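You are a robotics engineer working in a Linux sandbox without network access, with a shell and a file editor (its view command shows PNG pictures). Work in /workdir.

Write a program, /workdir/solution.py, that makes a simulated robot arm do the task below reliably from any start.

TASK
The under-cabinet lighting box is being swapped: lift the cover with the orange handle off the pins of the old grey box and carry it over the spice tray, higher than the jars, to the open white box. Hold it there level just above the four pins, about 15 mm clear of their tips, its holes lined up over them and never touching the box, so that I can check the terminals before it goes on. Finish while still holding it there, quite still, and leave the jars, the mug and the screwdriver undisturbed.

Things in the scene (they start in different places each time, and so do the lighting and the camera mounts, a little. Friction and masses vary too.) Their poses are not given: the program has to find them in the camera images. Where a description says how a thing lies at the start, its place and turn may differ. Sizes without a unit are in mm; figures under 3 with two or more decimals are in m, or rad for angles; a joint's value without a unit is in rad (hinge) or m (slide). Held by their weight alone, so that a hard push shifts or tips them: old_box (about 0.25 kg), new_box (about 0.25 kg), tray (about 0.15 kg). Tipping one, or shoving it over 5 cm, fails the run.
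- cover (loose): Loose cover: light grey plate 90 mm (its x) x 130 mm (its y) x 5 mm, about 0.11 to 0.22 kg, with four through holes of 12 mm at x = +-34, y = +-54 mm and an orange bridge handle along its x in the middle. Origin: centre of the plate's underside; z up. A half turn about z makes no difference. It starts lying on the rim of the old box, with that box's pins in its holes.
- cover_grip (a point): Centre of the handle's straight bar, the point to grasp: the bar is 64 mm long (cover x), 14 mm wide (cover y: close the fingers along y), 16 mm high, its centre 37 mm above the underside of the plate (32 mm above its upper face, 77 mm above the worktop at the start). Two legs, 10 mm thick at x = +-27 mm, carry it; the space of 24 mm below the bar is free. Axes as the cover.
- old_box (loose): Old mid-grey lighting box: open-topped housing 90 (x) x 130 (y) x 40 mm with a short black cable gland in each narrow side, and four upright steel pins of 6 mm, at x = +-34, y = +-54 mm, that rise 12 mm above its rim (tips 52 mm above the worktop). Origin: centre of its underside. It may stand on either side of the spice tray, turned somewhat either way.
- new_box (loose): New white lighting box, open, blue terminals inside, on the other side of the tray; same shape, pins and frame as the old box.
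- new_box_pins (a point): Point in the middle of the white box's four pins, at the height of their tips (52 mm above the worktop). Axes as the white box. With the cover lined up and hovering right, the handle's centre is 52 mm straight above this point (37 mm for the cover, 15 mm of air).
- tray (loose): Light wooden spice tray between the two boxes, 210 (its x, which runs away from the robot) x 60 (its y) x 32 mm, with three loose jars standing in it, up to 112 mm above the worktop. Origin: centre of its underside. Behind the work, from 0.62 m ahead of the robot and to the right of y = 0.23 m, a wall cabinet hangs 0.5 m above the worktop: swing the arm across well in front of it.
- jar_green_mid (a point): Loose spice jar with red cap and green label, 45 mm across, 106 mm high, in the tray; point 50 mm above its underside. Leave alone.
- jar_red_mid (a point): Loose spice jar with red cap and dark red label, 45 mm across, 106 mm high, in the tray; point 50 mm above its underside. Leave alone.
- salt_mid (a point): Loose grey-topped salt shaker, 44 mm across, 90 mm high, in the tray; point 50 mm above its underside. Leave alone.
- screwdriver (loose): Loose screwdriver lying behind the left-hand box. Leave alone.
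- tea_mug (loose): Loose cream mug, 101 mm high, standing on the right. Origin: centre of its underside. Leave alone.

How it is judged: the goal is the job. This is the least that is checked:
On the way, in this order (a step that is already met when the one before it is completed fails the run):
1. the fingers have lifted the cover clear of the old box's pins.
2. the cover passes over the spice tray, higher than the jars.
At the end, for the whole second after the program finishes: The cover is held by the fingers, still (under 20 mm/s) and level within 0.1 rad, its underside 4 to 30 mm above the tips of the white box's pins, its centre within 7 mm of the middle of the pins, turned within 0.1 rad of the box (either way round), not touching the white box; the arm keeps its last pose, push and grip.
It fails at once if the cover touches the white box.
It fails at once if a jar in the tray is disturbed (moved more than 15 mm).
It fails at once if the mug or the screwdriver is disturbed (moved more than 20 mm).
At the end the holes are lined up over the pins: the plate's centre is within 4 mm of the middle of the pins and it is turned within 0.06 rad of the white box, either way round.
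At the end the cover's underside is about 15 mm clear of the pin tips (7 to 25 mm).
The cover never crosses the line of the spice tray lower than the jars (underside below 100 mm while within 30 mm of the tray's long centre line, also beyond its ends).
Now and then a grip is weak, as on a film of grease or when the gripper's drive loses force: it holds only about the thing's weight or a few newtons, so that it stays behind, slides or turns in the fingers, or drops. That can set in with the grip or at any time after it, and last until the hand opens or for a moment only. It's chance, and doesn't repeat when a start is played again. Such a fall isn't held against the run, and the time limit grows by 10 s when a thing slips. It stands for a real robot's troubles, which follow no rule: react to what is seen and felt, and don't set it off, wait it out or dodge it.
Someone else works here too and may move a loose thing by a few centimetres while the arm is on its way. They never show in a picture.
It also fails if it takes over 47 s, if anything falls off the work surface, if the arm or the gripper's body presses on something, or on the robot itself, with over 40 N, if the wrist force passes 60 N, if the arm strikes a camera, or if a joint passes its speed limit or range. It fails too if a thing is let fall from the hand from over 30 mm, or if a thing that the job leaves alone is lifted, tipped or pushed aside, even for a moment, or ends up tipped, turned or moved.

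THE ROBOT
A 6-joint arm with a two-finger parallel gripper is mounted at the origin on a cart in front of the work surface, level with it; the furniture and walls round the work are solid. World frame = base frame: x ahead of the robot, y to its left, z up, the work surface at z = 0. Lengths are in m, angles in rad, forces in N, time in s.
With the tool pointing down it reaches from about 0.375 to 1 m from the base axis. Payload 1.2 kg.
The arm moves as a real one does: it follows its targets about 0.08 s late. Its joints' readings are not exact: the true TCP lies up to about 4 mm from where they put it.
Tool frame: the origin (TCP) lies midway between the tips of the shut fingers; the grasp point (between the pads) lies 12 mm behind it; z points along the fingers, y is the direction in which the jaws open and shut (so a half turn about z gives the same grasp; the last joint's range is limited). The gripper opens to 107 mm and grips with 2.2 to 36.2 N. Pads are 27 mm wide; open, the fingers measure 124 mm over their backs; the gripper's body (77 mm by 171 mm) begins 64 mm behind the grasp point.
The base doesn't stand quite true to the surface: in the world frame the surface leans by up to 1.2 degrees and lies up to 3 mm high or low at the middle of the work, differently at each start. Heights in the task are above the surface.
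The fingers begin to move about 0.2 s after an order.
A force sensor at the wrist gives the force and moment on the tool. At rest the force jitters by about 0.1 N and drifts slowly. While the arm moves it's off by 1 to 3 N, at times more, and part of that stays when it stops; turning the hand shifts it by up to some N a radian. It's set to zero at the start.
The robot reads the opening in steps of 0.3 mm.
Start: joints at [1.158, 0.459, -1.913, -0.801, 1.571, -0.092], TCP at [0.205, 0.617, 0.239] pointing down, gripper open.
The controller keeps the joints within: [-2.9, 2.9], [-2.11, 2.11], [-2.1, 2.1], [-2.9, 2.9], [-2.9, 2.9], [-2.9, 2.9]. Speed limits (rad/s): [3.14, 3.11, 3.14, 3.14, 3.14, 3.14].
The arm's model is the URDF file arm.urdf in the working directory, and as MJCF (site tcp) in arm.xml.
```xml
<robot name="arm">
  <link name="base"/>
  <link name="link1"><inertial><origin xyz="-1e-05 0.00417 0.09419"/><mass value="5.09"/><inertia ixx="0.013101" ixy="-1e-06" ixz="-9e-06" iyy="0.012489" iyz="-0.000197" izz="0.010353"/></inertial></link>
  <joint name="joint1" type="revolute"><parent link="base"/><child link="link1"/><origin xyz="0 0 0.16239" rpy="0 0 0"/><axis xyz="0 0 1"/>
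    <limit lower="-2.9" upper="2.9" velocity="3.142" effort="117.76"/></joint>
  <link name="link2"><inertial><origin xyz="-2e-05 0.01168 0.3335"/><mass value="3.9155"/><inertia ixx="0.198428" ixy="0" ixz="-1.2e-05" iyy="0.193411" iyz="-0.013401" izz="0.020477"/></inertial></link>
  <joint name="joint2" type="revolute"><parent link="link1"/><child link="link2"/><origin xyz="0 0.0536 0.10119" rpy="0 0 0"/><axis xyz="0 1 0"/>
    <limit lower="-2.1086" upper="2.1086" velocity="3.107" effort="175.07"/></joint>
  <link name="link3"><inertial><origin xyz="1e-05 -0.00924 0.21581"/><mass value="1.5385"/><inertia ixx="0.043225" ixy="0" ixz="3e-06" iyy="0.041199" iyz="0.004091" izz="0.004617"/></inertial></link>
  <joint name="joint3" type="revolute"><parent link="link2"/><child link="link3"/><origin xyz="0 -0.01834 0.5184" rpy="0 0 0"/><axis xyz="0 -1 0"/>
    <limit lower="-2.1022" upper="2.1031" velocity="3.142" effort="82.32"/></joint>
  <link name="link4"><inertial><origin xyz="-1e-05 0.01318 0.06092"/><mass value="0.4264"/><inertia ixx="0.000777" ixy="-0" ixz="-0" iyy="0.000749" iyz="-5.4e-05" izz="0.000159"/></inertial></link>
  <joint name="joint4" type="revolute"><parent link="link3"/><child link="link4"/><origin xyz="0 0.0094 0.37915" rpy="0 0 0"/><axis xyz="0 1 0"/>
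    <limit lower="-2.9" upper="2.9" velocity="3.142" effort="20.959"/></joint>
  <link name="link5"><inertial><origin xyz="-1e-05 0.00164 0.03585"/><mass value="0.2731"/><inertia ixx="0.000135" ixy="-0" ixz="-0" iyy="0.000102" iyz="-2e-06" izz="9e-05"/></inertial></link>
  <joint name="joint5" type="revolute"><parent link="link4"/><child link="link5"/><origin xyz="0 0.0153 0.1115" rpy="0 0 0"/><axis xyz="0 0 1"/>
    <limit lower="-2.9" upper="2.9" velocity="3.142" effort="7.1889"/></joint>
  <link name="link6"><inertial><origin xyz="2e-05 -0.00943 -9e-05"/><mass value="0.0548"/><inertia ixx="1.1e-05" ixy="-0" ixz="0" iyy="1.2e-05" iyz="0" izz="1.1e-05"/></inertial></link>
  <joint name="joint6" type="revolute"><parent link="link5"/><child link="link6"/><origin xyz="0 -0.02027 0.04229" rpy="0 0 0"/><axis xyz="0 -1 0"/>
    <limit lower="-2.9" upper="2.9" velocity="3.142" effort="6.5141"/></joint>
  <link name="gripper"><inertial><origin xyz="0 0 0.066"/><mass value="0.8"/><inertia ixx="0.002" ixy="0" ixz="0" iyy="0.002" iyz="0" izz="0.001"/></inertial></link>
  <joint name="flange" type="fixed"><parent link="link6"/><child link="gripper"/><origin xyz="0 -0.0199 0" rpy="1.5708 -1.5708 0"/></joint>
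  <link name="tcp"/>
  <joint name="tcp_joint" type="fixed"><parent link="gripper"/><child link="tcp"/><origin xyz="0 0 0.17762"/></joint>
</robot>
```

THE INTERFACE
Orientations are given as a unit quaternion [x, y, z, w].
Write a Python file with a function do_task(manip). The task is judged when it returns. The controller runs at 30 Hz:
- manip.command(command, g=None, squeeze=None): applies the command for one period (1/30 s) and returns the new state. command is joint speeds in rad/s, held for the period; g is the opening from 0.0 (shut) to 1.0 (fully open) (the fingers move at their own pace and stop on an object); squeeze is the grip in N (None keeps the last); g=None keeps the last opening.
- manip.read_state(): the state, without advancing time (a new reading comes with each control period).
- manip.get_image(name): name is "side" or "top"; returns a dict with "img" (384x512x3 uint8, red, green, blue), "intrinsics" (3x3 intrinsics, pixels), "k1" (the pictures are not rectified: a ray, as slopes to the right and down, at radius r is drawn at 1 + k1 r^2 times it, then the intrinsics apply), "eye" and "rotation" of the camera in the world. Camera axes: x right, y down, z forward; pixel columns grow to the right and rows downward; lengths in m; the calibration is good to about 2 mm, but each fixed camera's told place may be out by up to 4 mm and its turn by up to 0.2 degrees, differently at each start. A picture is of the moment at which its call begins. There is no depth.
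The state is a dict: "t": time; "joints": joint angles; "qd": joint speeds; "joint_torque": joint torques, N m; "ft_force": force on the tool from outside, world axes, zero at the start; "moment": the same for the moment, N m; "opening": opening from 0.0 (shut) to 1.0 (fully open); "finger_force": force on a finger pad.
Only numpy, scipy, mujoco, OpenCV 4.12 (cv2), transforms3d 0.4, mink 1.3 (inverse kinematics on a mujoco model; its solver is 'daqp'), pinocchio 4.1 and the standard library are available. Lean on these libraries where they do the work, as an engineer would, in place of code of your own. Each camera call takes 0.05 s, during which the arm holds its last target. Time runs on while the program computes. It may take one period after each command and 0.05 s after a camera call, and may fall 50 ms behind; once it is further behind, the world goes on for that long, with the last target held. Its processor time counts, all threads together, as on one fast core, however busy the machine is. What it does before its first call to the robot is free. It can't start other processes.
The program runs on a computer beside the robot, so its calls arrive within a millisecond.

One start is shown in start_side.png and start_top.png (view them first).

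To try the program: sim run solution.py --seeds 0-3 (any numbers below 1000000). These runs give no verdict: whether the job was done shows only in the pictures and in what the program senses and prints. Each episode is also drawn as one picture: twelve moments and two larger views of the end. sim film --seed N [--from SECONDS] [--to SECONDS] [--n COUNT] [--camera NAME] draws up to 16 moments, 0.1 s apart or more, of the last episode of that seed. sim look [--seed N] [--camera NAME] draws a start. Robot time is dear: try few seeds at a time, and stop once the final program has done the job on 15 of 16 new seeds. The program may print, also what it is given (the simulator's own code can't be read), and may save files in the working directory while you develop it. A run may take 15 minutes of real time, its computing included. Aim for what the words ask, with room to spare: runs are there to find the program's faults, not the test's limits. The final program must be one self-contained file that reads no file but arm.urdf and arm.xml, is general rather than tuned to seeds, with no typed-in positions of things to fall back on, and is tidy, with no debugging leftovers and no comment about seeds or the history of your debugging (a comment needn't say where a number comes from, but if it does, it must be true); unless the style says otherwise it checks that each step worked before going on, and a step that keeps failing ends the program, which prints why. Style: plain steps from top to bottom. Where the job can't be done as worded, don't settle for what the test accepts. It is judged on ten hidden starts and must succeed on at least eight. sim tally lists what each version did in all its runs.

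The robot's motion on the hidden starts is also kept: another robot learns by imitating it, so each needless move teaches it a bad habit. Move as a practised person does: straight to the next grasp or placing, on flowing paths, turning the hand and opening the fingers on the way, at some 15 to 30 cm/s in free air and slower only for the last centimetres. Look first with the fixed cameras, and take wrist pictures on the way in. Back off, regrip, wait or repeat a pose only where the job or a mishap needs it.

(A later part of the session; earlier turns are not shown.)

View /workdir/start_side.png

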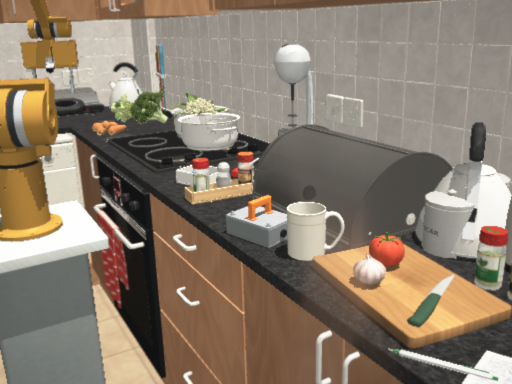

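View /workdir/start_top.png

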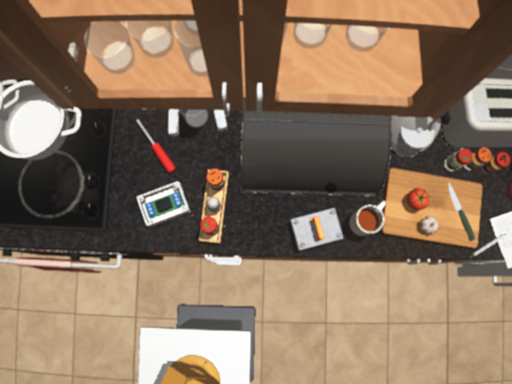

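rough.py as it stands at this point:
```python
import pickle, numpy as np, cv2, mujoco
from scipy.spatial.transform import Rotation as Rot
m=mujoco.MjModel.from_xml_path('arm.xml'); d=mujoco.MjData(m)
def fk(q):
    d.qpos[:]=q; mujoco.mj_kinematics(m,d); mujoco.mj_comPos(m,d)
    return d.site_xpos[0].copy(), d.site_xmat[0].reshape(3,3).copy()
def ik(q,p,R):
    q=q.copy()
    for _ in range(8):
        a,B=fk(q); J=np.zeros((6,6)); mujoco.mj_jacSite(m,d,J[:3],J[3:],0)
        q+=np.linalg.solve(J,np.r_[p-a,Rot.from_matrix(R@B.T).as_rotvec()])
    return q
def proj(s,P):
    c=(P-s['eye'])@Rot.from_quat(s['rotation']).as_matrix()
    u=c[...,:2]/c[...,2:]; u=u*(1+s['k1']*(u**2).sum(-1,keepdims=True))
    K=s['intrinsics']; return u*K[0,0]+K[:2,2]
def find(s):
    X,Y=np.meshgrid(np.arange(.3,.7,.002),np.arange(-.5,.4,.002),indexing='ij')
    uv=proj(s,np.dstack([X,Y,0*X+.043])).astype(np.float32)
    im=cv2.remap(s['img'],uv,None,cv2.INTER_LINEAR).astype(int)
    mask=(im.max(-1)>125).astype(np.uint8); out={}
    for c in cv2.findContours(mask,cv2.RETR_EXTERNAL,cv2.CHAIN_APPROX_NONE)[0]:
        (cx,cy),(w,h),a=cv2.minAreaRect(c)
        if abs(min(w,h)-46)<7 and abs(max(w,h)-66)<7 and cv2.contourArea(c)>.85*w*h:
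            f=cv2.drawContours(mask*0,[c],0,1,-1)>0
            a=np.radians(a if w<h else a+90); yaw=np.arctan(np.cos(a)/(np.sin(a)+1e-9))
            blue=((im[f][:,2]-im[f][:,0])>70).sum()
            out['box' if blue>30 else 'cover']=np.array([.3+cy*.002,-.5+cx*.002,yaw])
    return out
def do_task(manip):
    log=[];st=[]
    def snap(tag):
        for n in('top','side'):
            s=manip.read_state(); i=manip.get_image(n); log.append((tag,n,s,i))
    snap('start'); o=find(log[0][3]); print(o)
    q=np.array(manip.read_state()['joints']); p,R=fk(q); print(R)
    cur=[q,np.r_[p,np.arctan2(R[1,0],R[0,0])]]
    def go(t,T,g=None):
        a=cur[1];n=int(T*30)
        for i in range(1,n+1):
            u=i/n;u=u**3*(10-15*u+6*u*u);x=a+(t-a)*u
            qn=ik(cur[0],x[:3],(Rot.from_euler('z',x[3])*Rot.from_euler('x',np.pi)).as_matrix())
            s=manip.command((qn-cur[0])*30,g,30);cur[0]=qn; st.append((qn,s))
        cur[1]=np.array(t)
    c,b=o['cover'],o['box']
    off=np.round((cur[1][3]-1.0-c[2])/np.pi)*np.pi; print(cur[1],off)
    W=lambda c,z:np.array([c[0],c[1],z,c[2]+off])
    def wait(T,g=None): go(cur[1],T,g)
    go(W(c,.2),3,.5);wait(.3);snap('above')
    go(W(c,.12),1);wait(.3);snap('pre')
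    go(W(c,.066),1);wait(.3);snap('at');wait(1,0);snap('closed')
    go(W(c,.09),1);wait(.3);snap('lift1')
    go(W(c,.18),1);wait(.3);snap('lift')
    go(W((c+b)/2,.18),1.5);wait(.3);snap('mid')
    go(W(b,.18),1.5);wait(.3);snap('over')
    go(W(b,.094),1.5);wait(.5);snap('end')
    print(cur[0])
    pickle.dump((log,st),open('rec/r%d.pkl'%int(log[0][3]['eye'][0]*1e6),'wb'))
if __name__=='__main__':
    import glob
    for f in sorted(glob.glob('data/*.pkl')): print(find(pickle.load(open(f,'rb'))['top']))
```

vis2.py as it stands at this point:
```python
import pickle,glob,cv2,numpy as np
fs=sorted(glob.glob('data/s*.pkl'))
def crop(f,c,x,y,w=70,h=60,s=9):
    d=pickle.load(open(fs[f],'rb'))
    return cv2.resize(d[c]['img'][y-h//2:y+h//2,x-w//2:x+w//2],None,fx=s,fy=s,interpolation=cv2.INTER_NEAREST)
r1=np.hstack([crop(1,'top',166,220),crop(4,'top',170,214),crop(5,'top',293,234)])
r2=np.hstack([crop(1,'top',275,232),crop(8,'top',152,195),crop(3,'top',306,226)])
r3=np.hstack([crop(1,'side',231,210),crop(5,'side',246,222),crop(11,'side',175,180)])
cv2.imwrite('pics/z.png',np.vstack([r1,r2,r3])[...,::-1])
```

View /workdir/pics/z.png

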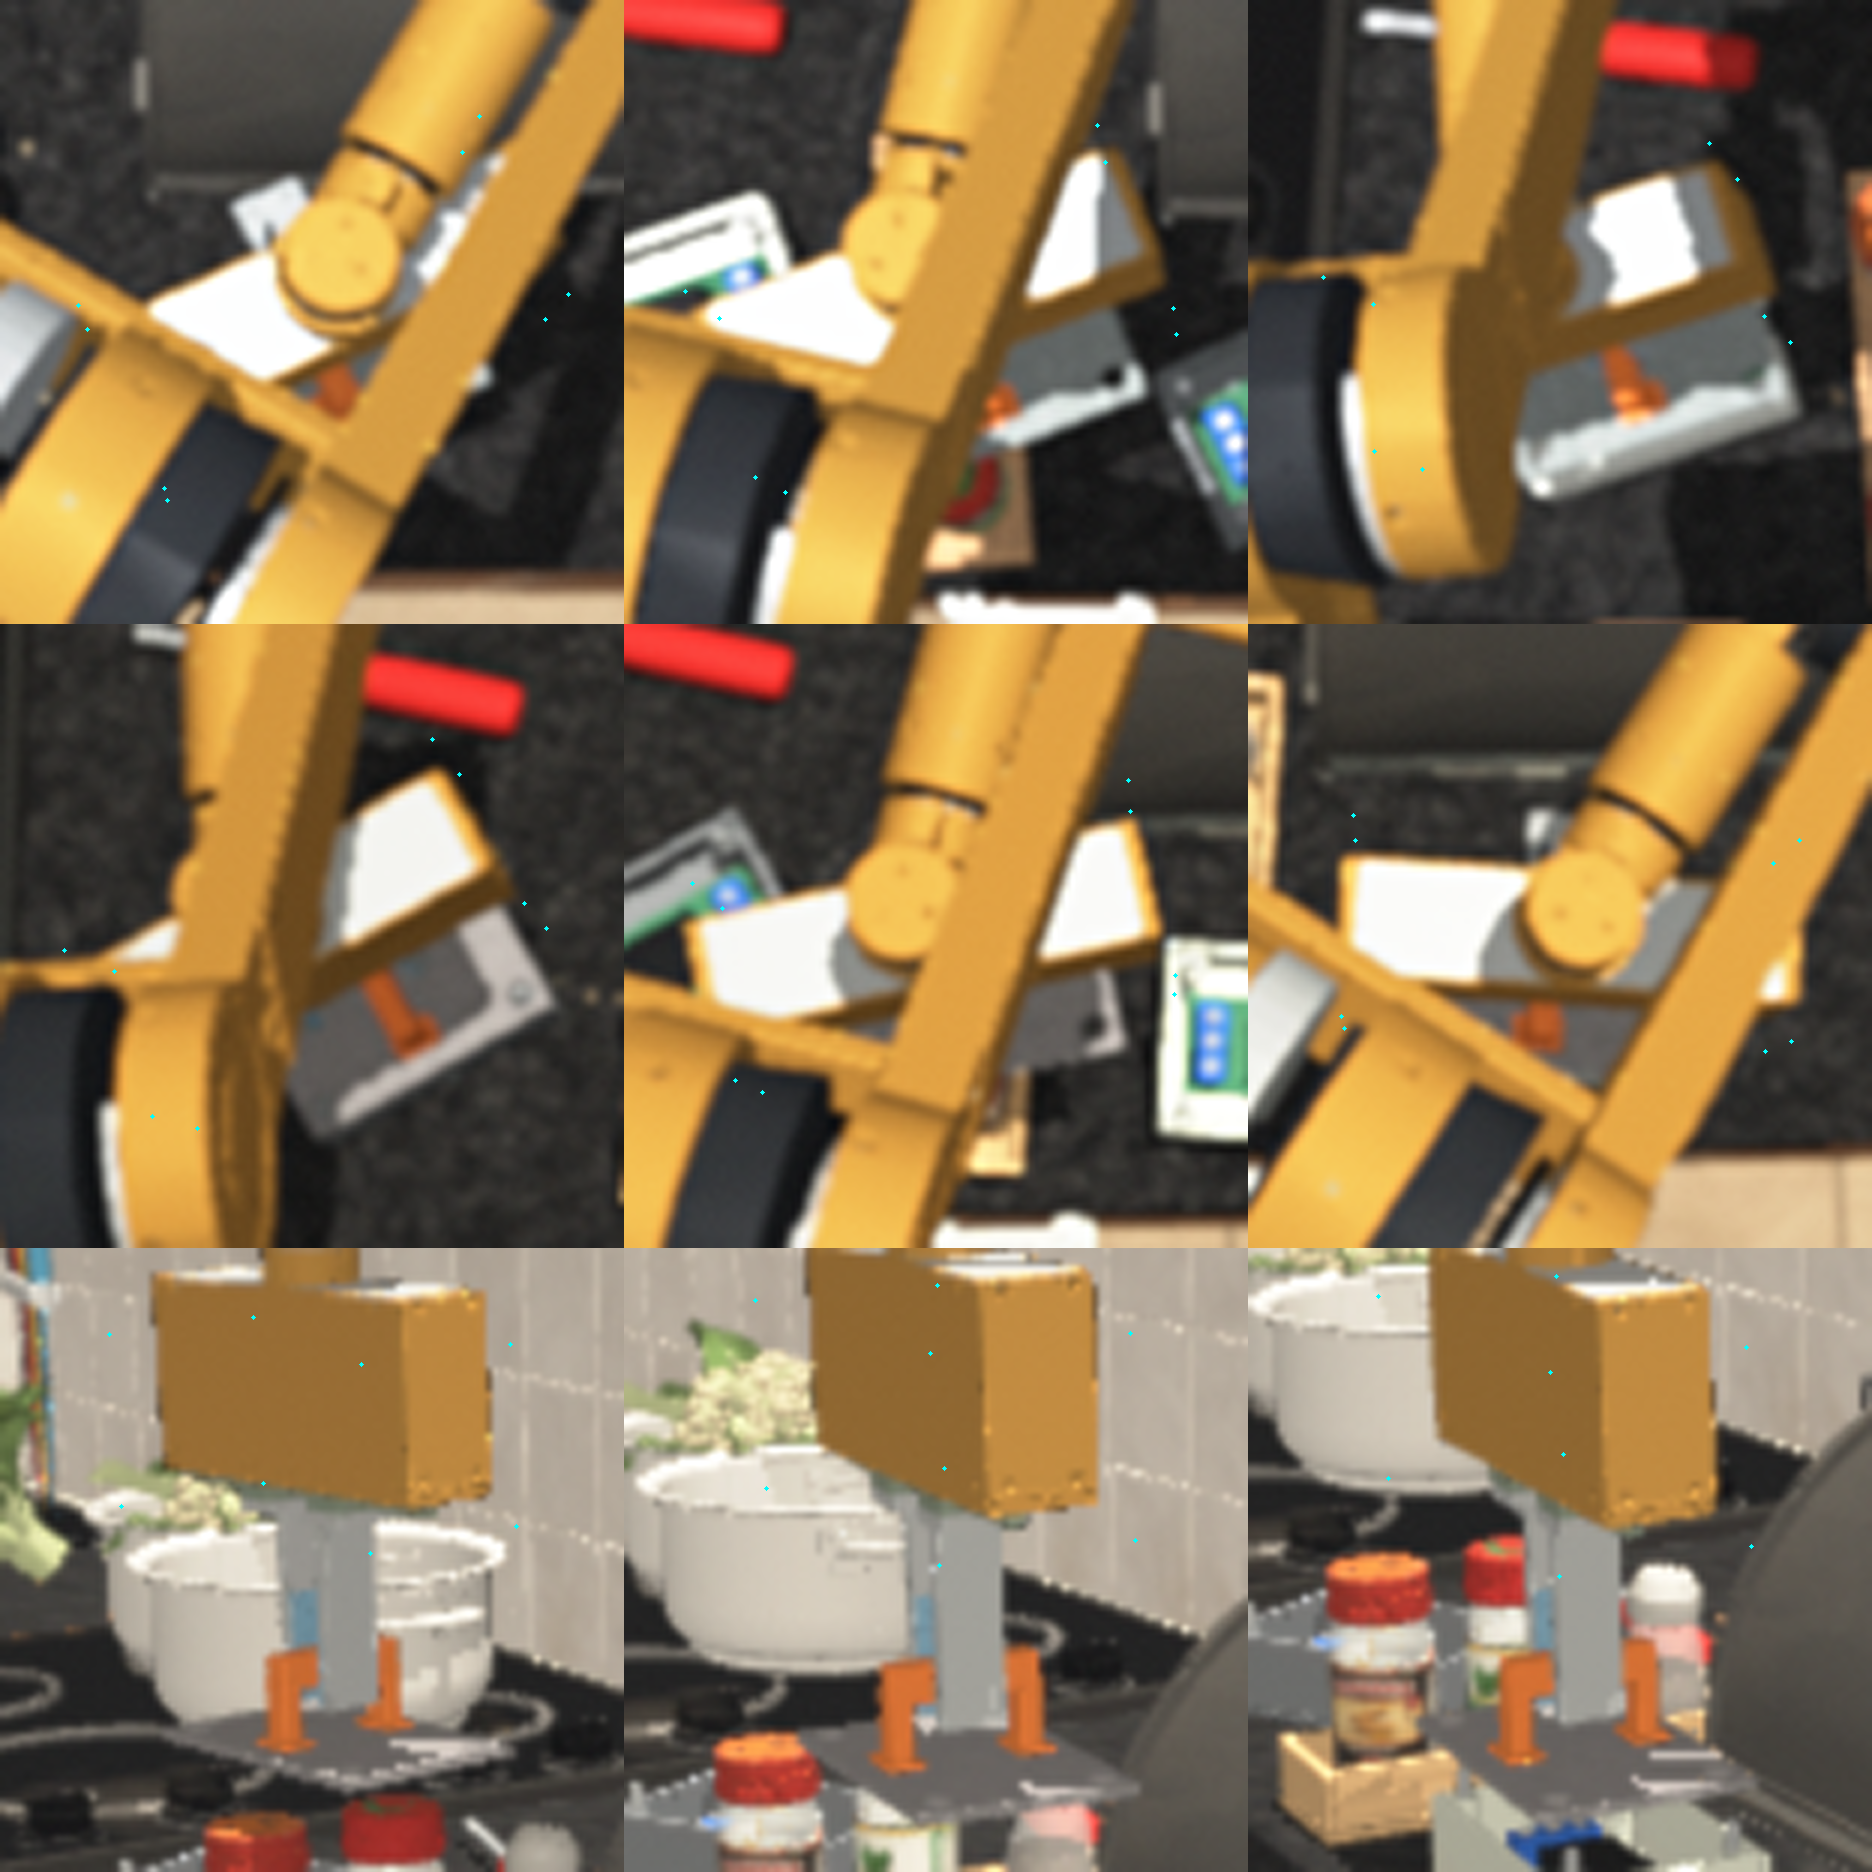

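```bash
cd /workdir; cat > p1.py <<'E'
"""Carry the lighting box's cover over the spice tray and hold it above the white box's pins.

The cameras, the joint readings and the worktop are each a few millimetres off, more than the
job allows. So one Kalman filter (Scene) estimates all these errors together with the poses of
the things, by fitting outline models of the things and of the gripper's body to the pictures.
"""
import itertools
from collections import deque, namedtuple

import cv2
import mink
import mujoco
import numpy as np
import pinocchio as pin
from scipy.interpolate import BPoly, CubicSpline
from scipy.spatial.transform import Rotation

cv2.setNumThreads(1)

DT = 1 / 30
UP = np.array([0.0, 0.0, 1.0])

RIM = 0.040            # boxes' rims above the worktop
PIN_TIPS = 0.052
JAR_TOPS = 0.112
BAR = 0.037            # handle bar's centre above the cover's underside
BAR_WIDTH = 0.014
FULL_OPENING = 0.107


class Failure(Exception):
    """The job cannot go on; the message says why."""


def place(x=0.0, y=0.0, z=0.0, yaw=0.0):
    return pin.SE3(pin.utils.rotate("z", float(yaw)), np.array([x, y, z], float))


def transform(pose, points):
    return points @ pose.rotation.T + pose.translation


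def tilt(pose):
    return np.arccos(np.clip(pose.rotation[2, 2], -1, 1))


# ---------------------------------------------------------------- what things look like

def prism(profile, half_width):
    """Faces of an anticlockwise (x, z) profile drawn out along y, wound about their outward normals."""
    near = [(x, -half_width, z) for x, z in profile]
    far = [(x, half_width, z) for x, z in profile]
    return [near, far[::-1]] + [[near[i], near[i - 1], far[i - 1], far[i]] for i in range(len(profile))]


def cuboid(half_x, half_y, z0, z1):
    """Faces of a cuboid: the four walls, the bottom, the top."""
    faces = prism([(-half_x, z0), (half_x, z0), (half_x, z1), (-half_x, z1)], half_y)
    return [faces[i] for i in (0, 1, 2, 4, 3, 5)]


def corners(*ranges):
    return np.array(list(itertools.product(*ranges)))


# A patch is a set of faces that is brighter than its surroundings in one mix of red, green, blue.
Patch = namedtuple("Patch", "faces mix")
GREY, BLUE, WARM = (1 / 3, 1 / 3, 1 / 3), (0, 0, 1), (1, 0, -1)

PLATE = Patch(cuboid(0.045, 0.065, 0.0, 0.005)[5:], BLUE)
HANDLE = Patch(prism([(-0.032, 0.007), (-0.022, 0.007), (-0.022, 0.029), (0.022, 0.029), (0.022, 0.007),
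                      (0.032, 0.007), (0.032, 0.045), (-0.032, 0.045)], BAR_WIDTH / 2), WARM)
BOX_FACES = cuboid(0.045, 0.065, 0.0, RIM)
TRAY_FACES = cuboid(0.105, 0.030, 0.0, 0.032)
PATCHES = {
    ("cover", "top"): [PLATE],
    ("cover", "side"): [PLATE, HANDLE],
    ("box", "top"): [Patch(BOX_FACES[5:], GREY)],
    ("box", "side"): [Patch(BOX_FACES, GREY)],
    ("tray", "top"): [Patch(TRAY_FACES[5:], WARM)],
    ("tray", "side"): [Patch(TRAY_FACES, WARM)],
    ("hand", "top"): [Patch(cuboid(0.0205, 0.078, -0.168, -0.168)[4:5], BLUE)],
    ("hand", "side"): [Patch(cuboid(0.0215, 0.0825, -0.168, -0.088)[:4], WARM)],
}

# Solids that can hide a thing: (frame, corner points, things it is not taken to hide).
SOLIDS = [
    ("link2", corners((-0.04, 0.04), (-0.03, 0.11), (0.0, 0.47)), ()),
    ("link3", corners((-0.055, 0.055), (-0.025, 0.135), (-0.055, 0.055)), ()),
    ("link3", corners((-0.02, 0.02), (-0.025, 0.005), (0.0, 0.40)), ()),
    ("link5", corners((-0.022, 0.022), (-0.022, 0.022), (-0.13, 0.062)), ()),
    ("hand", corners((-0.022, 0.022), (-0.083, 0.083), (-0.168, -0.080)), ("hand",)),
    ("cover", corners((-0.045, 0.045), (-0.065, 0.065), (0.0, 0.005)), ("cover",)),
    ("cover", corners((-0.032, 0.032), (-0.007, 0.007), (0.005, 0.045)), ("cover",)),
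    ("box", corners((-0.045, 0.045), (-0.065, 0.065), (0.0, RIM)), ("box", "cover")),
    ("old_box", corners((-0.045, 0.045), (-0.065, 0.065), (0.0, RIM)), ("cover",)),
    ("tray", corners((-0.105, 0.105), (-0.030, 0.030), (0.0, 0.032)), ("tray",)),
    ("tray", corners((-0.090, 0.090), (-0.020, 0.020), (0.032, JAR_TOPS)), ()),
]


class Picture:
    """One camera picture, with the arm's readings at that moment."""

    def __init__(self, camera, shot, state):
        self.camera = camera
        self.image = shot["img"]
        self.intrinsics = np.asarray(shot["intrinsics"])
        self.k1 = shot["k1"]
        self.told_pose = pin.XYZQUATToSE3(np.r_[shot["eye"], shot["rotation"]])
        self.joints = np.array(state["joints"])
        self.opening = state["opening"] * FULL_OPENING
        self._slopes = {}

    def project(self, points):
        """Pixels of points given in the camera's frame."""
        rays = points[..., :2] / points[..., 2:]
        rays = rays * (1 + self.k1 * (rays ** 2).sum(-1, keepdims=True))
        return rays @ self.intrinsics[:2, :2].T + self.intrinsics[:2, 2]

    def on_level(self, pixels, height):
        """World (x, y) at which the pixels' rays meet a level plane."""
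        slopes = cv2.undistortPoints(pixels.astype(float).reshape(-1, 1, 2), self.intrinsics,
                                     np.array([self.k1, 0, 0, 0]))[:, 0]
        rays = np.c_[slopes, np.ones(len(slopes))] @ self.told_pose.rotation.T
        eye = self.told_pose.translation
        return eye[:2] + rays[:, :2] * (height - eye[2]) / rays[:, 2:]

    def edge_strength(self, mix, pixels, normals):
        """Fall of brightness per pixel along the normals, at pixels of shape (m, n, 2); 0 if askew."""
        if mix not in self._slopes:
            plane = cv2.transform(self.image.astype(np.float32), np.array([mix], np.float32))
            self._slopes[mix] = cv2.merge([cv2.Sobel(plane, -1, 1, 0), cv2.Sobel(plane, -1, 0, 1)]) / 8
        slope = cv2.remap(self._slopes[mix], pixels.astype(np.float32), None, cv2.INTER_CUBIC)
        across = -(slope[..., 0] * normals[:, 0] + slope[..., 1] * normals[:, 1])
        along = slope[..., 0] * normals[:, 1] - slope[..., 1] * normals[:, 0]
        return np.where(np.abs(along) < 0.6 * across, across, 0.0)


# ---------------------------------------------------------------- where things are

Outline = namedtuple("Outline", "picture mix pixels normals depths motion edge")
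Fit = namedtuple("Fit", "shift covariance seen found")


class Scene:
    """Error-state Kalman filter over a tree of frames, six numbers for each, and the joints' offsets."""

    FRAMES = ("joints", "top", "side", "hand", "worktop", "box", "tray", "old_box", "cover")
    MIN_EDGE = 7.0         # brightness levels per pixel
    POINT_NOISE = 0.3      # pixels, of one point of an edge
    EDGE_NOISE = 0.25      # pixels, shared by all points of an edge

    def __init__(self, top, side):
        self.robot = pin.buildModelFromUrdf("arm.urdf")
        self.robot_data = self.robot.createData()
        self.random = np.random.default_rng(0)
        self.slots = {name: slice(6 * i, 6 * i + 6) for i, name in enumerate(self.FRAMES)}
        self.covariance = np.zeros((6 * len(self.FRAMES),) * 2)
        self.parents, self.local = {}, {}
        self.offsets = np.zeros(6)
        self.loosen("joints", [0.002] * 6)
        for picture in (top, side):
            self.put(picture.camera, None, picture.told_pose, [0.002] * 3 + [0.0018] * 3)
        self.put("hand", "tcp", place(), [0.0005] * 3 + [0.002] * 3)
        self.put("worktop", None, place(x=0.5), [0, 0, 0.002, 0.011, 0.011, 0])

    def put(self, name, parent, pose, spread):
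        """(Re)start a frame's estimate, at a pose in its parent, forgetting what was known of it."""
        self.parents[name], self.local[name] = parent, pose
        self.covariance[self.slots[name]] = self.covariance[:, self.slots[name]] = 0
        self.loosen(name, spread)

    def loosen(self, name, spread):
        self.covariance[self.slots[name], self.slots[name]] += np.diag(np.square(spread))

    def locate(self, name, joints, shift=None):
        """World pose of a frame, and the matrix that maps a shift of the state to its world twist."""
        size = len(self.covariance)
        shift = np.zeros(size) if shift is None else shift
        if name is None:
            return place(), np.zeros((6, size))
        if name not in self.slots:
            frame, motion = self.robot.getFrameId(name), np.zeros((6, size))
            angles = joints + self.offsets + shift[self.slots["joints"]]
            motion[:, self.slots["joints"]] = pin.computeFrameJacobian(
                self.robot, self.robot_data, angles, frame, pin.WORLD)
            return pin.updateFramePlacement(self.robot, self.robot_data, frame).copy(), motion
        pose, motion = self.locate(self.parents[name], joints, shift)
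        pose = pose * self.local[name] * pin.exp6(shift[self.slots[name]])
        motion[:, self.slots[name]] = pose.action
        return pose, motion

    def pose(self, name, joints=None):
        return self.locate(name, joints)[0]

    def relative(self, name, base, joints, shift=None):
        """Pose of a frame in another, and the map from a shift of the state to its twist there."""
        pose, motion = self.locate(name, joints, shift)
        base_pose, base_motion = self.locate(base, joints, shift)
        return base_pose.inverse() * pose, base_pose.inverse().action @ (motion - base_motion)

    def _hiding(self, name, picture):
        """Image of the distance to the nearest solid that may hide the thing."""
        solids = [(frame, points) for frame, points, spared in SOLIDS if name not in spared]
        for side in (-1, 1):
            inner = side * picture.opening / 2
            solids.append(("hand", corners((-0.012, 0.012), (inner, inner + side * 0.008), (-0.08, 0.0))))
        solids = [transform(self.relative(frame, picture.camera, picture.joints)[0], points)
                  for frame, points in solids]
        distance = np.full(picture.image.shape[:2], np.inf, np.float32)
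        for points in sorted(solids, key=lambda points: -points[:, 2].mean()):
            if (np.abs(points[:, :2]) < 1.2 * points[:, 2:]).all():
                hull = cv2.convexHull(np.round(picture.project(points)).astype(np.int32))
                cv2.fillConvexPoly(distance, hull, float(points[:, 2].mean()))
        return cv2.erode(distance, np.ones((3, 3), np.uint8))

    def _outlines(self, name, pictures, shift):
        """Points along the outline of each of the thing's patches, as each picture should show them."""
        for picture in pictures:
            pose, motion = self.relative(name, picture.camera, picture.joints, shift)
            eye = pose.inverse().translation
            for patch in PATCHES[name, picture.camera]:
                edges = [(face[i - 1], face[i]) for face in patch.faces if faces_eye(face, eye)
                         for i in range(len(face))]
                ends = np.array([(a, b) for a, b in edges if (b, a) not in edges]).reshape(-1, 2, 3)
                ends = transform(pose, ends)
                spans = np.diff(picture.project(ends), axis=1)[:, 0]
                lengths = np.linalg.norm(spans, axis=1)
                marks = [(i, at / length) for i, length in enumerate(lengths) if length > 3.5
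                         for at in np.linspace(1.5, length - 1.5, int(length / 2))]
                if not marks:
                    continue
                edge, share = (np.array(column) for column in zip(*marks))
                points = ends[edge, 0] + share[:, None] * (ends[edge, 1] - ends[edge, 0])
                normals = (spans[edge] / lengths[edge, None])[:, ::-1] * [-1, 1]
                pixels = picture.project(points)
                per_metre = (picture.project(points[:, None] + 1e-5 * np.eye(3)) - pixels[:, None]) / 1e-5
                per_metre = per_metre.transpose(0, 2, 1)
                per_twist = np.concatenate([per_metre, np.cross(points[:, None], per_metre)], axis=2)
                yield Outline(picture, patch.mix, pixels, normals, points[:, 2], per_twist @ motion, edge)

    @staticmethod
    def _in_view(outline, pixels, hiding):
        distance = cv2.remap(hiding[outline.picture], pixels.astype(np.float32), None, cv2.INTER_NEAREST)
        return distance > outline.depths

    def _search(self, name, pictures, hiding, covariance, draws):
        """The likely shift of the state that lays the outlines best onto edges, by random search."""
        outlines = list(self._outlines(name, pictures, None))
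        variances, axes = np.linalg.eigh(covariance)
        root = axes * np.sqrt(variances.clip(0))
        motion = np.concatenate([outline.motion.reshape(-1, len(root)) for outline in outlines]) @ root
        root = root @ np.linalg.eigh(motion.T @ motion)[1][:, -7:]
        best = np.zeros(7)
        for reach, count in ((1.2, draws), (0.3, draws // 3), (0.1, 60)):
            trials = np.vstack([best, best + reach * self.random.normal(size=(count, 7))])
            score = -0.5 * (trials ** 2).sum(axis=1)
            for outline in outlines:
                moves = trials @ (outline.motion @ root).reshape(-1, 7).T
                pixels = outline.pixels + moves.reshape(len(trials), -1, 2)
                strength = outline.picture.edge_strength(outline.mix, pixels, outline.normals)
                merit = strength / (strength + 3 * self.MIN_EDGE) - 0.15
                score += (merit * self._in_view(outline, pixels, hiding)).sum(axis=1)
            best = trials[score.argmax()]
        return root @ best

    def _measure(self, outline, hiding):
        """For each point: whether it is in view, and the way to the edge along its normal (nan: none)."""
        steps = np.linspace(-2, 2, 17)
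        pixels = outline.pixels + steps[:, None, None] * outline.normals
        strength = outline.picture.edge_strength(outline.mix, pixels, outline.normals)
        before, middle, after = strength[:-2], strength[1:-1], strength[2:]
        peaks = (middle > before) & (middle >= after) & (np.minimum(before, after) > self.MIN_EDGE)
        pick = (peaks * middle * np.exp(-steps[1:-1, None] ** 2 / 3)).argmax(axis=0), np.arange(peaks.shape[1])
        bend = np.minimum(before[pick] - 2 * middle[pick] + after[pick], -1e-6)
        gap = steps[1:-1][pick[0]] + 0.25 * (before[pick] - after[pick]) / (2 * bend)
        visible = self._in_view(outline, outline.pixels[None], hiding)[0]
        return visible, np.where(peaks[pick] & visible, gap, np.nan)

    def fit(self, name, pictures, spread=None, draws=150):
        """Fit a thing to the pictures, allowing that it has moved by `spread`; changes nothing yet."""
        prior = self.covariance.copy()
        if spread is not None:
            prior[self.slots[name], self.slots[name]] += np.diag(np.square(spread))
        hiding = {picture: self._hiding(name, picture) for picture in pictures}
        shift = self._search(name, pictures, hiding, prior, draws) if draws else np.zeros(len(prior))
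        for _ in range(3):
            rows, gaps, edges, seen = [], [], [], 0
            for i, outline in enumerate(self._outlines(name, pictures, shift)):
                visible, gap = self._measure(outline, hiding)
                hit = np.isfinite(gap)
                rows.append(np.einsum("ni,nij->nj", outline.normals[hit], outline.motion[hit]))
                gaps.append(gap[hit])
                edges.append(100 * i + outline.edge[hit])
                seen += int(visible.sum())
            rows, gaps, edges = (np.concatenate(part) for part in (rows, gaps, edges))
            noise = np.diag(self.POINT_NOISE ** 2 * (1 + (gaps / 0.7) ** 2) ** 2)
            noise += self.EDGE_NOISE ** 2 * (edges[:, None] == edges)
            gain = np.linalg.solve(rows @ prior @ rows.T + noise, rows @ prior).T
            step = gain @ (gaps + rows @ shift) - shift
            shift = shift + step
        found = int((np.abs(gaps - rows @ step) < 0.8).sum())
        return Fit(shift, prior - gain @ rows @ prior, seen, found)

    def accept(self, fit):
        self.covariance = (fit.covariance + fit.covariance.T) / 2
        self.offsets += fit.shift[self.slots["joints"]]
        for name in self.local:
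            self.local[name] = self.local[name] * pin.exp6(fit.shift[self.slots[name]])

    def grip(self, joints):
        """Move the cover's frame into the hand, whose pads centre it and square it up."""
        pose, motion = self.relative("cover", "hand", joints)
        change = np.eye(len(self.covariance))
        change[self.slots["cover"]] = np.diag([1, 0, 1, 0, 1, 0]) @ pose.inverse().action @ motion
        self.covariance = change @ self.covariance @ change.T
        self.loosen("cover", [0.0005, 0.0002, 0.0005, 0.003, 0.01, 0.003])
        across = np.array([0.0, np.sign(pose.rotation[1, 1]), 0.0])
        normal = pose.rotation[:, 2] * [1, 0, 1] / np.linalg.norm(pose.rotation[::2, 2])
        axes = np.column_stack([np.cross(across, normal), across, normal])
        self.parents["cover"], self.local["cover"] = "hand", pin.SE3(axes, pose.translation * [1, 0, 1])


def faces_eye(face, eye):
    normal = [sum(a[i] * b[j] - a[j] * b[i] for a, b in zip(face, face[1:] + face[:1]))
              for i, j in ((1, 2), (2, 0), (0, 1))]
    return np.dot(normal, eye - face[0]) > 0


def find_rectangle(top, plane, size, height, marks=None):
    """(x, y, yaw) of a bright rectangle of the given size within reach, holding some of the marks."""
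    best, best_error = None, 0.025
    for level in range(40, 200, 20):
        for contour in cv2.findContours((plane > level).astype(np.uint8), cv2.RETR_LIST,
                                        cv2.CHAIN_APPROX_SIMPLE)[0]:
            if not 500 < cv2.contourArea(contour) < 3000:
                continue
            border = top.on_level(contour, height).astype(np.float32)
            centre, sides, angle = cv2.minAreaRect(border)
            if (sides[0] > sides[1]) != (size[0] > size[1]):
                sides, angle = sides[::-1], angle + 90
            error = np.abs(np.subtract(sides, size)).sum() + 0.05 * (1 - cv2.contourArea(border) / np.prod(sides))
            if error < best_error and 0.3 < centre[0] and np.hypot(*centre) < 0.75:
                inside = cv2.fillPoly(np.zeros(plane.shape, np.uint8), [contour], 1)
                if marks is None or marks[inside > 0].sum() > 25:
                    best, best_error = (*centre, np.radians((angle + 90) % 180 - 90)), error
    return best
E
cat > dev.py <<'E'
from p1 import *
import p1,pickle,glob,time
np.set_printoptions(precision=2,suppress=True,linewidth=170)
def start(top,side):
    S=Scene(top,side); r,g,b=cv2.split(top.image.astype(np.int16))
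    c=find_rectangle(top,np.maximum(r,b),(.09,.13),.045,r-b>90);bx=find_rectangle(top,b,(.09,.13),.04,b-r>70);t=find_rectangle(top,r,(.21,.06),.032)
    sp=[.004,.004,0,0,0,.04]
    for n,p,z in(('cover',c,RIM),('old_box',c,0),('box',bx,0),('tray',t,0)): S.put(n,'worktop',place(p[0]-.5,p[1],z,p[2]),sp)
    return S
def draw(S,pic,names,cx=None,h=45,w=55,Z=6):
    if cx is None:
        cx=pic.project(S.relative(names[0],pic.camera,pic.joints)[0].translation)
    cx=np.array(cx).astype(int);o=cx-[w,h]
    im=cv2.resize(pic.image[o[1]:o[1]+2*h,o[0]:o[0]+2*w],None,fx=Z,fy=Z,interpolation=cv2.INTER_CUBIC)
    for n in names:
        H={pic:S._hiding(n,pic)}
        for ol in S._outlines(n,[pic],None):
            v,g=S._measure(ol,H)
            for u,vv,gg,nn in zip(ol.pixels,v,g,ol.normals):
                f=lambda u:tuple(((u-o+.5)*Z).astype(int))
                cv2.circle(im,f(u),2 if vv else 1,(0,0,255) if not vv else (0,255,0) if abs(gg)<.8 else (255,0,255),-1)
                if np.isfinite(gg):cv2.line(im,f(u),f(u+gg*nn),(255,0,0),1)
    return im
def grid(L,n,f):
    while len(L)%n:L.append(L[0]*0)
    cv2.imwrite(f,np.vstack([np.hstack(L[i:i+n]) for i in range(0,len(L),n)])[...,::-1])
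if __name__=='__main__':
    L=[]
    for k,f in enumerate(sorted(glob.glob('data/*.pkl'))):
        D=pickle.load(open(f,'rb'));top,side=(Picture(n,D[n],D['state']) for n in('top','side'))
        t0=time.time();S=start(top,side);t1=time.time();out=[]
        order=sorted(('cover','box','tray'),key=lambda n:S.pose(n).translation[1])
        for p in(top,side):
          for n in order:
            F=S.fit(n,[p]);S.accept(F);out.append(f'{n[0]}{F.found}/{F.seen}')
        print(k,out,'%.2f %.2f'%(t1-t0,time.time()-t1),pin.log6(place(.5).inverse()*S.pose('worktop')).vector[2:5]*1e3,np.sqrt(np.diag(S.covariance)[S.slots['worktop']])[2:5]*1e3)
        if k<6: L+=[draw(S,top,['tray','cover','box'],h=45,w=125,Z=4),draw(S,side,['tray','cover','box'],h=60,w=80,Z=6)[100:460]]
    cv2.imwrite('pics/z.png',np.vstack([np.hstack(L[i:i+2]) for i in range(0,12,2)])[...,::-1])
E
OPENBLAS_NUM_THREADS=1 python dev.py
```

View /workdir/pics/z.png

```text
0 ['b73/74', 't46/50', 'c74/74', 'b68/76', 't20/33', 'c21/23'] 0.04 0.04 [ 1.74  0.6  14.72] [1.66 2.57 4.35]
1 ['c74/74', 't46/50', 'b5/74', 'c82/108', 't29/33', 'b14/15'] 0.03 0.05 [ 3.27 15.26  1.11] [1.67 2.35 3.59]
2 ['b72/74', 't46/50', 'c73/73', 'b65/79', 't42/56', 'c37/41'] 0.03 0.04 [  0.83   4.73 -15.98] [1.66 2.18 3.3 ]
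3 ['c74/74', 't45/50', 'b32/72', 'c92/109', 't49/55', 'b7/7'] 0.03 0.04 [ 3.78 18.62 -8.44] [1.67 2.46 3.12]
4 ['c76/76', 't44/64', 'b71/74', 'c74/113', 't18/33', 'b16/16'] 0.03 0.04 [ 2.9  -2.89 -5.28] [1.66 2.22 4.21]
5 ['b73/74', 't45/49', 'c72/72', 'b72/75', 't54/56', 'c4/8'] 0.03 0.04 [ 3.37 20.29 -0.54] [1.66 2.39 2.92]
6 ['c74/74', 't45/49', 'b58/73', 'c83/108', 't23/31', 'b29/30'] 0.03 0.05 [2.11 0.76 4.06] [1.66 2.22 4.15]
7 ['b74/75', 't46/51', 'c74/74', 'b47/74', 't44/59', 'c11/11'] 0.04 0.04 [ 3.54 16.86 -7.48] [1.67 2.61 3.24]
8 ['b74/74', 't46/49', 'c72/72', 'b72/76', 't40/54', 'c15/16'] 0.03 0.04 [ 2.22 -1.52 10.06] [1.66 2.35 3.28]
9 ['c74/74', 't45/49', 'b58/72', 'c85/120', 't36/42', 'b30/30'] 0.03 0.04 [ 4.23  3.8  10.59] [1.67 2.03 3.53]
10 ['c74/74', 't45/49', 'b33/72', 'c79/103', 't27/36', 'b29/29'] 0.03 0.04 [ 3.92 10.49 10.78] [1.67 2.34 4.48]
11 ['c75/75', 't46/50', 'b74/74', 'c81/105', 't24/37', 'b29/33'] 0.03 0.04 [3.3  1.65 8.69] [1.66 2.35 3.48]
```

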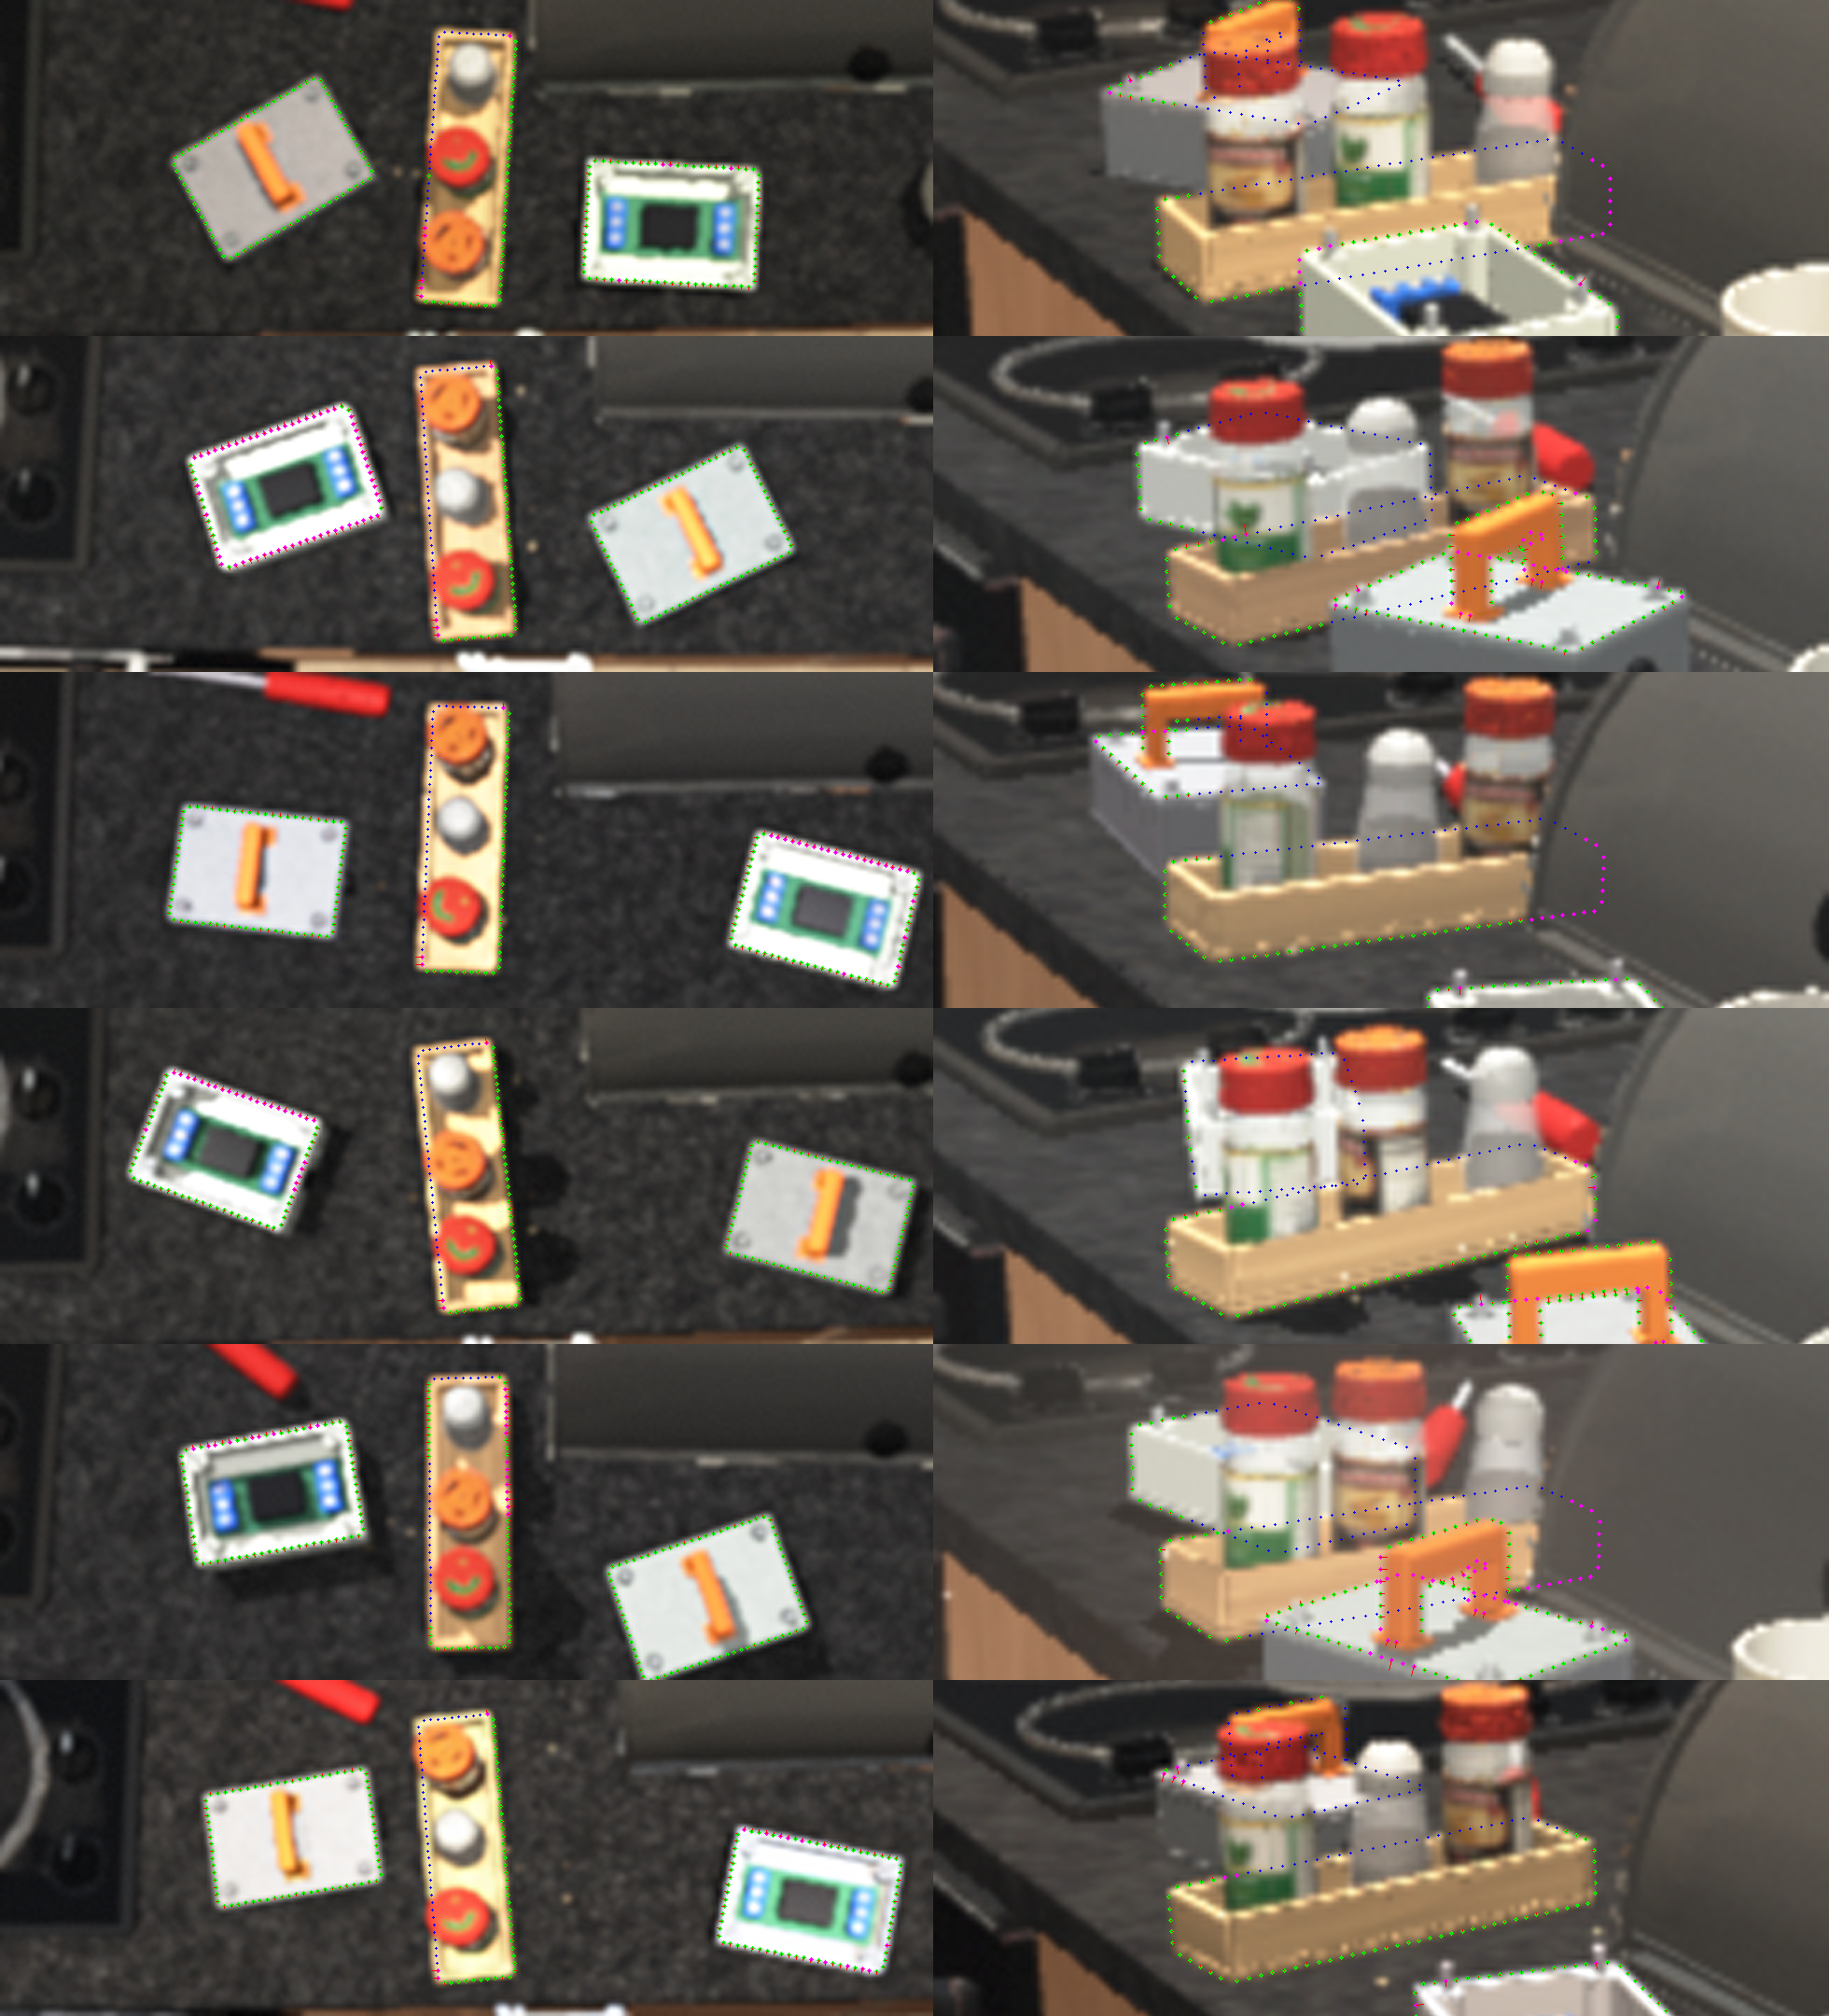

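```bash
cd /workdir; cat > t2.py <<'E'
from dev import *
import matplotlib; 
E
python -c "import matplotlib" ; cat > t2.py <<'E'
from dev import *
for k,f in enumerate(sorted(glob.glob('data/*.pkl'))):
    D=pickle.load(open(f,'rb'));top,side=(Picture(n,D[n],D['state']) for n in('top','side'))
    S=start(top,side)
    if k in(0,1,3,5,9):
      for name in('box','cover'):
        ol=next(S._outlines(name,[top],None));pose=S.relative(name,'top',None)[0];eye=pose.inverse().translation
        print(k,name,'eye',eye)
        for e in range(4):
            m=ol.edge==e;t=np.arange(-3,4.1,.5)
            px=(ol.pixels[m][3:-3]+t[:,None,None]*ol.normals[m][3:-3]).astype(np.float32)
            print('   ',ol.normals[m][0],cv2.remap(top.image[...,1],px,None,cv2.INTER_LINEAR).mean(1).astype(int))
E
python t2.py
```

```text
0 box eye [-0.11  0.06  1.37]
    [-0.05  1.  ] [251 251 251 252 252 241 214 170 112  65  39  28  31  36  39]
    [1.   0.04] [153 163 182 202 215 210 186 146 100  65  45  40  40  42  43]
    [ 0.05 -1.  ] [149 152 176 203 224 224 197 156 102  63  45  39  40  42  42]
    [-1.   -0.05] [222 237 247 250 251 239 210 162 103  59  35  27  31  35  38]
0 cover eye [-0.25 -0.13  1.33]
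    [0.5  0.87] [180 182 182 179 168 155 129 102  78  59  47  44  42  42  43]
    [ 0.87 -0.49] [186 187 185 181 168 150 125  95  68  52  41  40  40  42  43]
    [-0.5  -0.87] [176 177 178 174 166 149 124  96  72  53  47  45  45  46  46]
    [-0.88  0.48] [179 179 179 178 170 155 133 102  72  53  41  40  43  44  44]
1 box eye [-0.26 -0.2   1.37]
    [0.33 0.94] [252 251 252 253 254 253 242 216 173 131  98  74  58  50  48]
    [ 0.95 -0.31] [184 209 232 247 252 253 244 218 170 118  75  45  33  32  37]
    [-0.33 -0.94] [175 166 184 215 239 249 242 215 165 109  72  53  49  50  51]
    [-0.96  0.29] [159 170 195 223 242 246 231 195 141  90  59  45  44  45  46]
1 cover eye [-0.11  0.1   1.33]
    [0.43 0.9 ] [224 228 229 228 220 202 172 133  93  61  45  42  44  47  47]
    [ 0.9  -0.44] [229 230 230 228 221 204 176 136  96  66  50  47  48  49  50]
    [-0.43 -0.9 ] [224 226 227 226 219 203 175 137  99  70  54  49  49  50  51]
    [-0.9   0.43] [230 231 231 230 221 203 171 134  95  66  50  46  47  49  50]
3 box eye [-0.09 -0.4   1.39]
    [-0.34  0.94] [233 233 235 238 243 242 224 188 137  90  60  49  48  50  51]
    [0.94 0.35] [130 147 178 211 232 238 226 197 158 118  87  68  55  45  37]
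    [ 0.33 -0.94] [228 229 231 235 239 239 220 182 131  84  55  47  47  49  51]
    [-0.93 -0.36] [110 123 153 188 217 229 221 193 153 110  75  57  50  49  50]
3 cover eye [-0.19  0.07  1.35]
    [-0.24  0.97] [205 206 207 204 197 182 157 126  95  71  56  50  48  47  48]
    [0.97 0.23] [206 205 204 200 190 172 146 113  79  50  31  23  21  22  23]
    [ 0.24 -0.97] [195 201 205 203 194 174 143 108  77  56  47  46  46  47  48]
    [-0.97 -0.24] [211 211 211 207 196 175 143 108  77  56  48  46  48  50  50]
5 box eye [-0.17  0.06  1.39]
    [-0.19  0.98] [252 252 253 254 253 243 216 173 124  85  65  56  54  55  57]
    [0.98 0.18] [208 203 208 217 226 223 200 162 117  78  57  52  52  55  57]
    [ 0.19 -0.98] [226 206 199 209 227 231 210 171 122  81  59  52  50  51  50]
    [-0.98 -0.19] [239 246 252 253 253 240 209 156  98  59  40  36  40  45  48]
5 cover eye [-0.25 -0.28  1.35]
    [0.17 0.99] [235 237 238 238 233 219 192 154 113  77  56  48  48  49  50]
    [ 0.99 -0.14] [242 243 243 242 238 225 199 161 120  83  57  44  40  41  45]
    [-0.17 -0.99] [230 233 235 236 230 212 179 139 100  71  58  53  53  54  55]
    [-0.99  0.12] [237 237 237 236 229 213 185 150 113  83  64  56  54  54  54]
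9 box eye [-0.08 -0.3   1.4 ]
    [-0.16  0.99] [244 245 246 246 243 233 206 166 120  78  53  44  44  49  52]
    [0.98 0.17] [187 201 214 224 226 213 191 156 121  92  73  62  56  55  56]
    [ 0.16 -0.99] [206 194 191 198 209 209 189 154 111  75  55  48  48  49  51]
    [-0.98 -0.19] [133 119 130 156 182 197 191 166 128  89  61  47  45  45  47]
9 cover eye [-0.1   0.16  1.36]
    [0.17 0.98] [228 232 235 236 231 217 189 151 110  76  57  49  50  53  56]
    [ 0.98 -0.19] [236 236 237 235 229 214 186 150 116  85  66  58  57  57  58]
    [-0.17 -0.99] [232 235 238 238 233 217 184 144 103  72  57  53  53  54  55]
    [-0.98  0.18] [236 236 237 237 233 218 189 151 110  77  56  48  47  50  52]
Traceback (most recent call last):
  File "<string>", line 1, in <module>
    import matplotlib
ModuleNotFoundError: No module named 'matplotlib'
```

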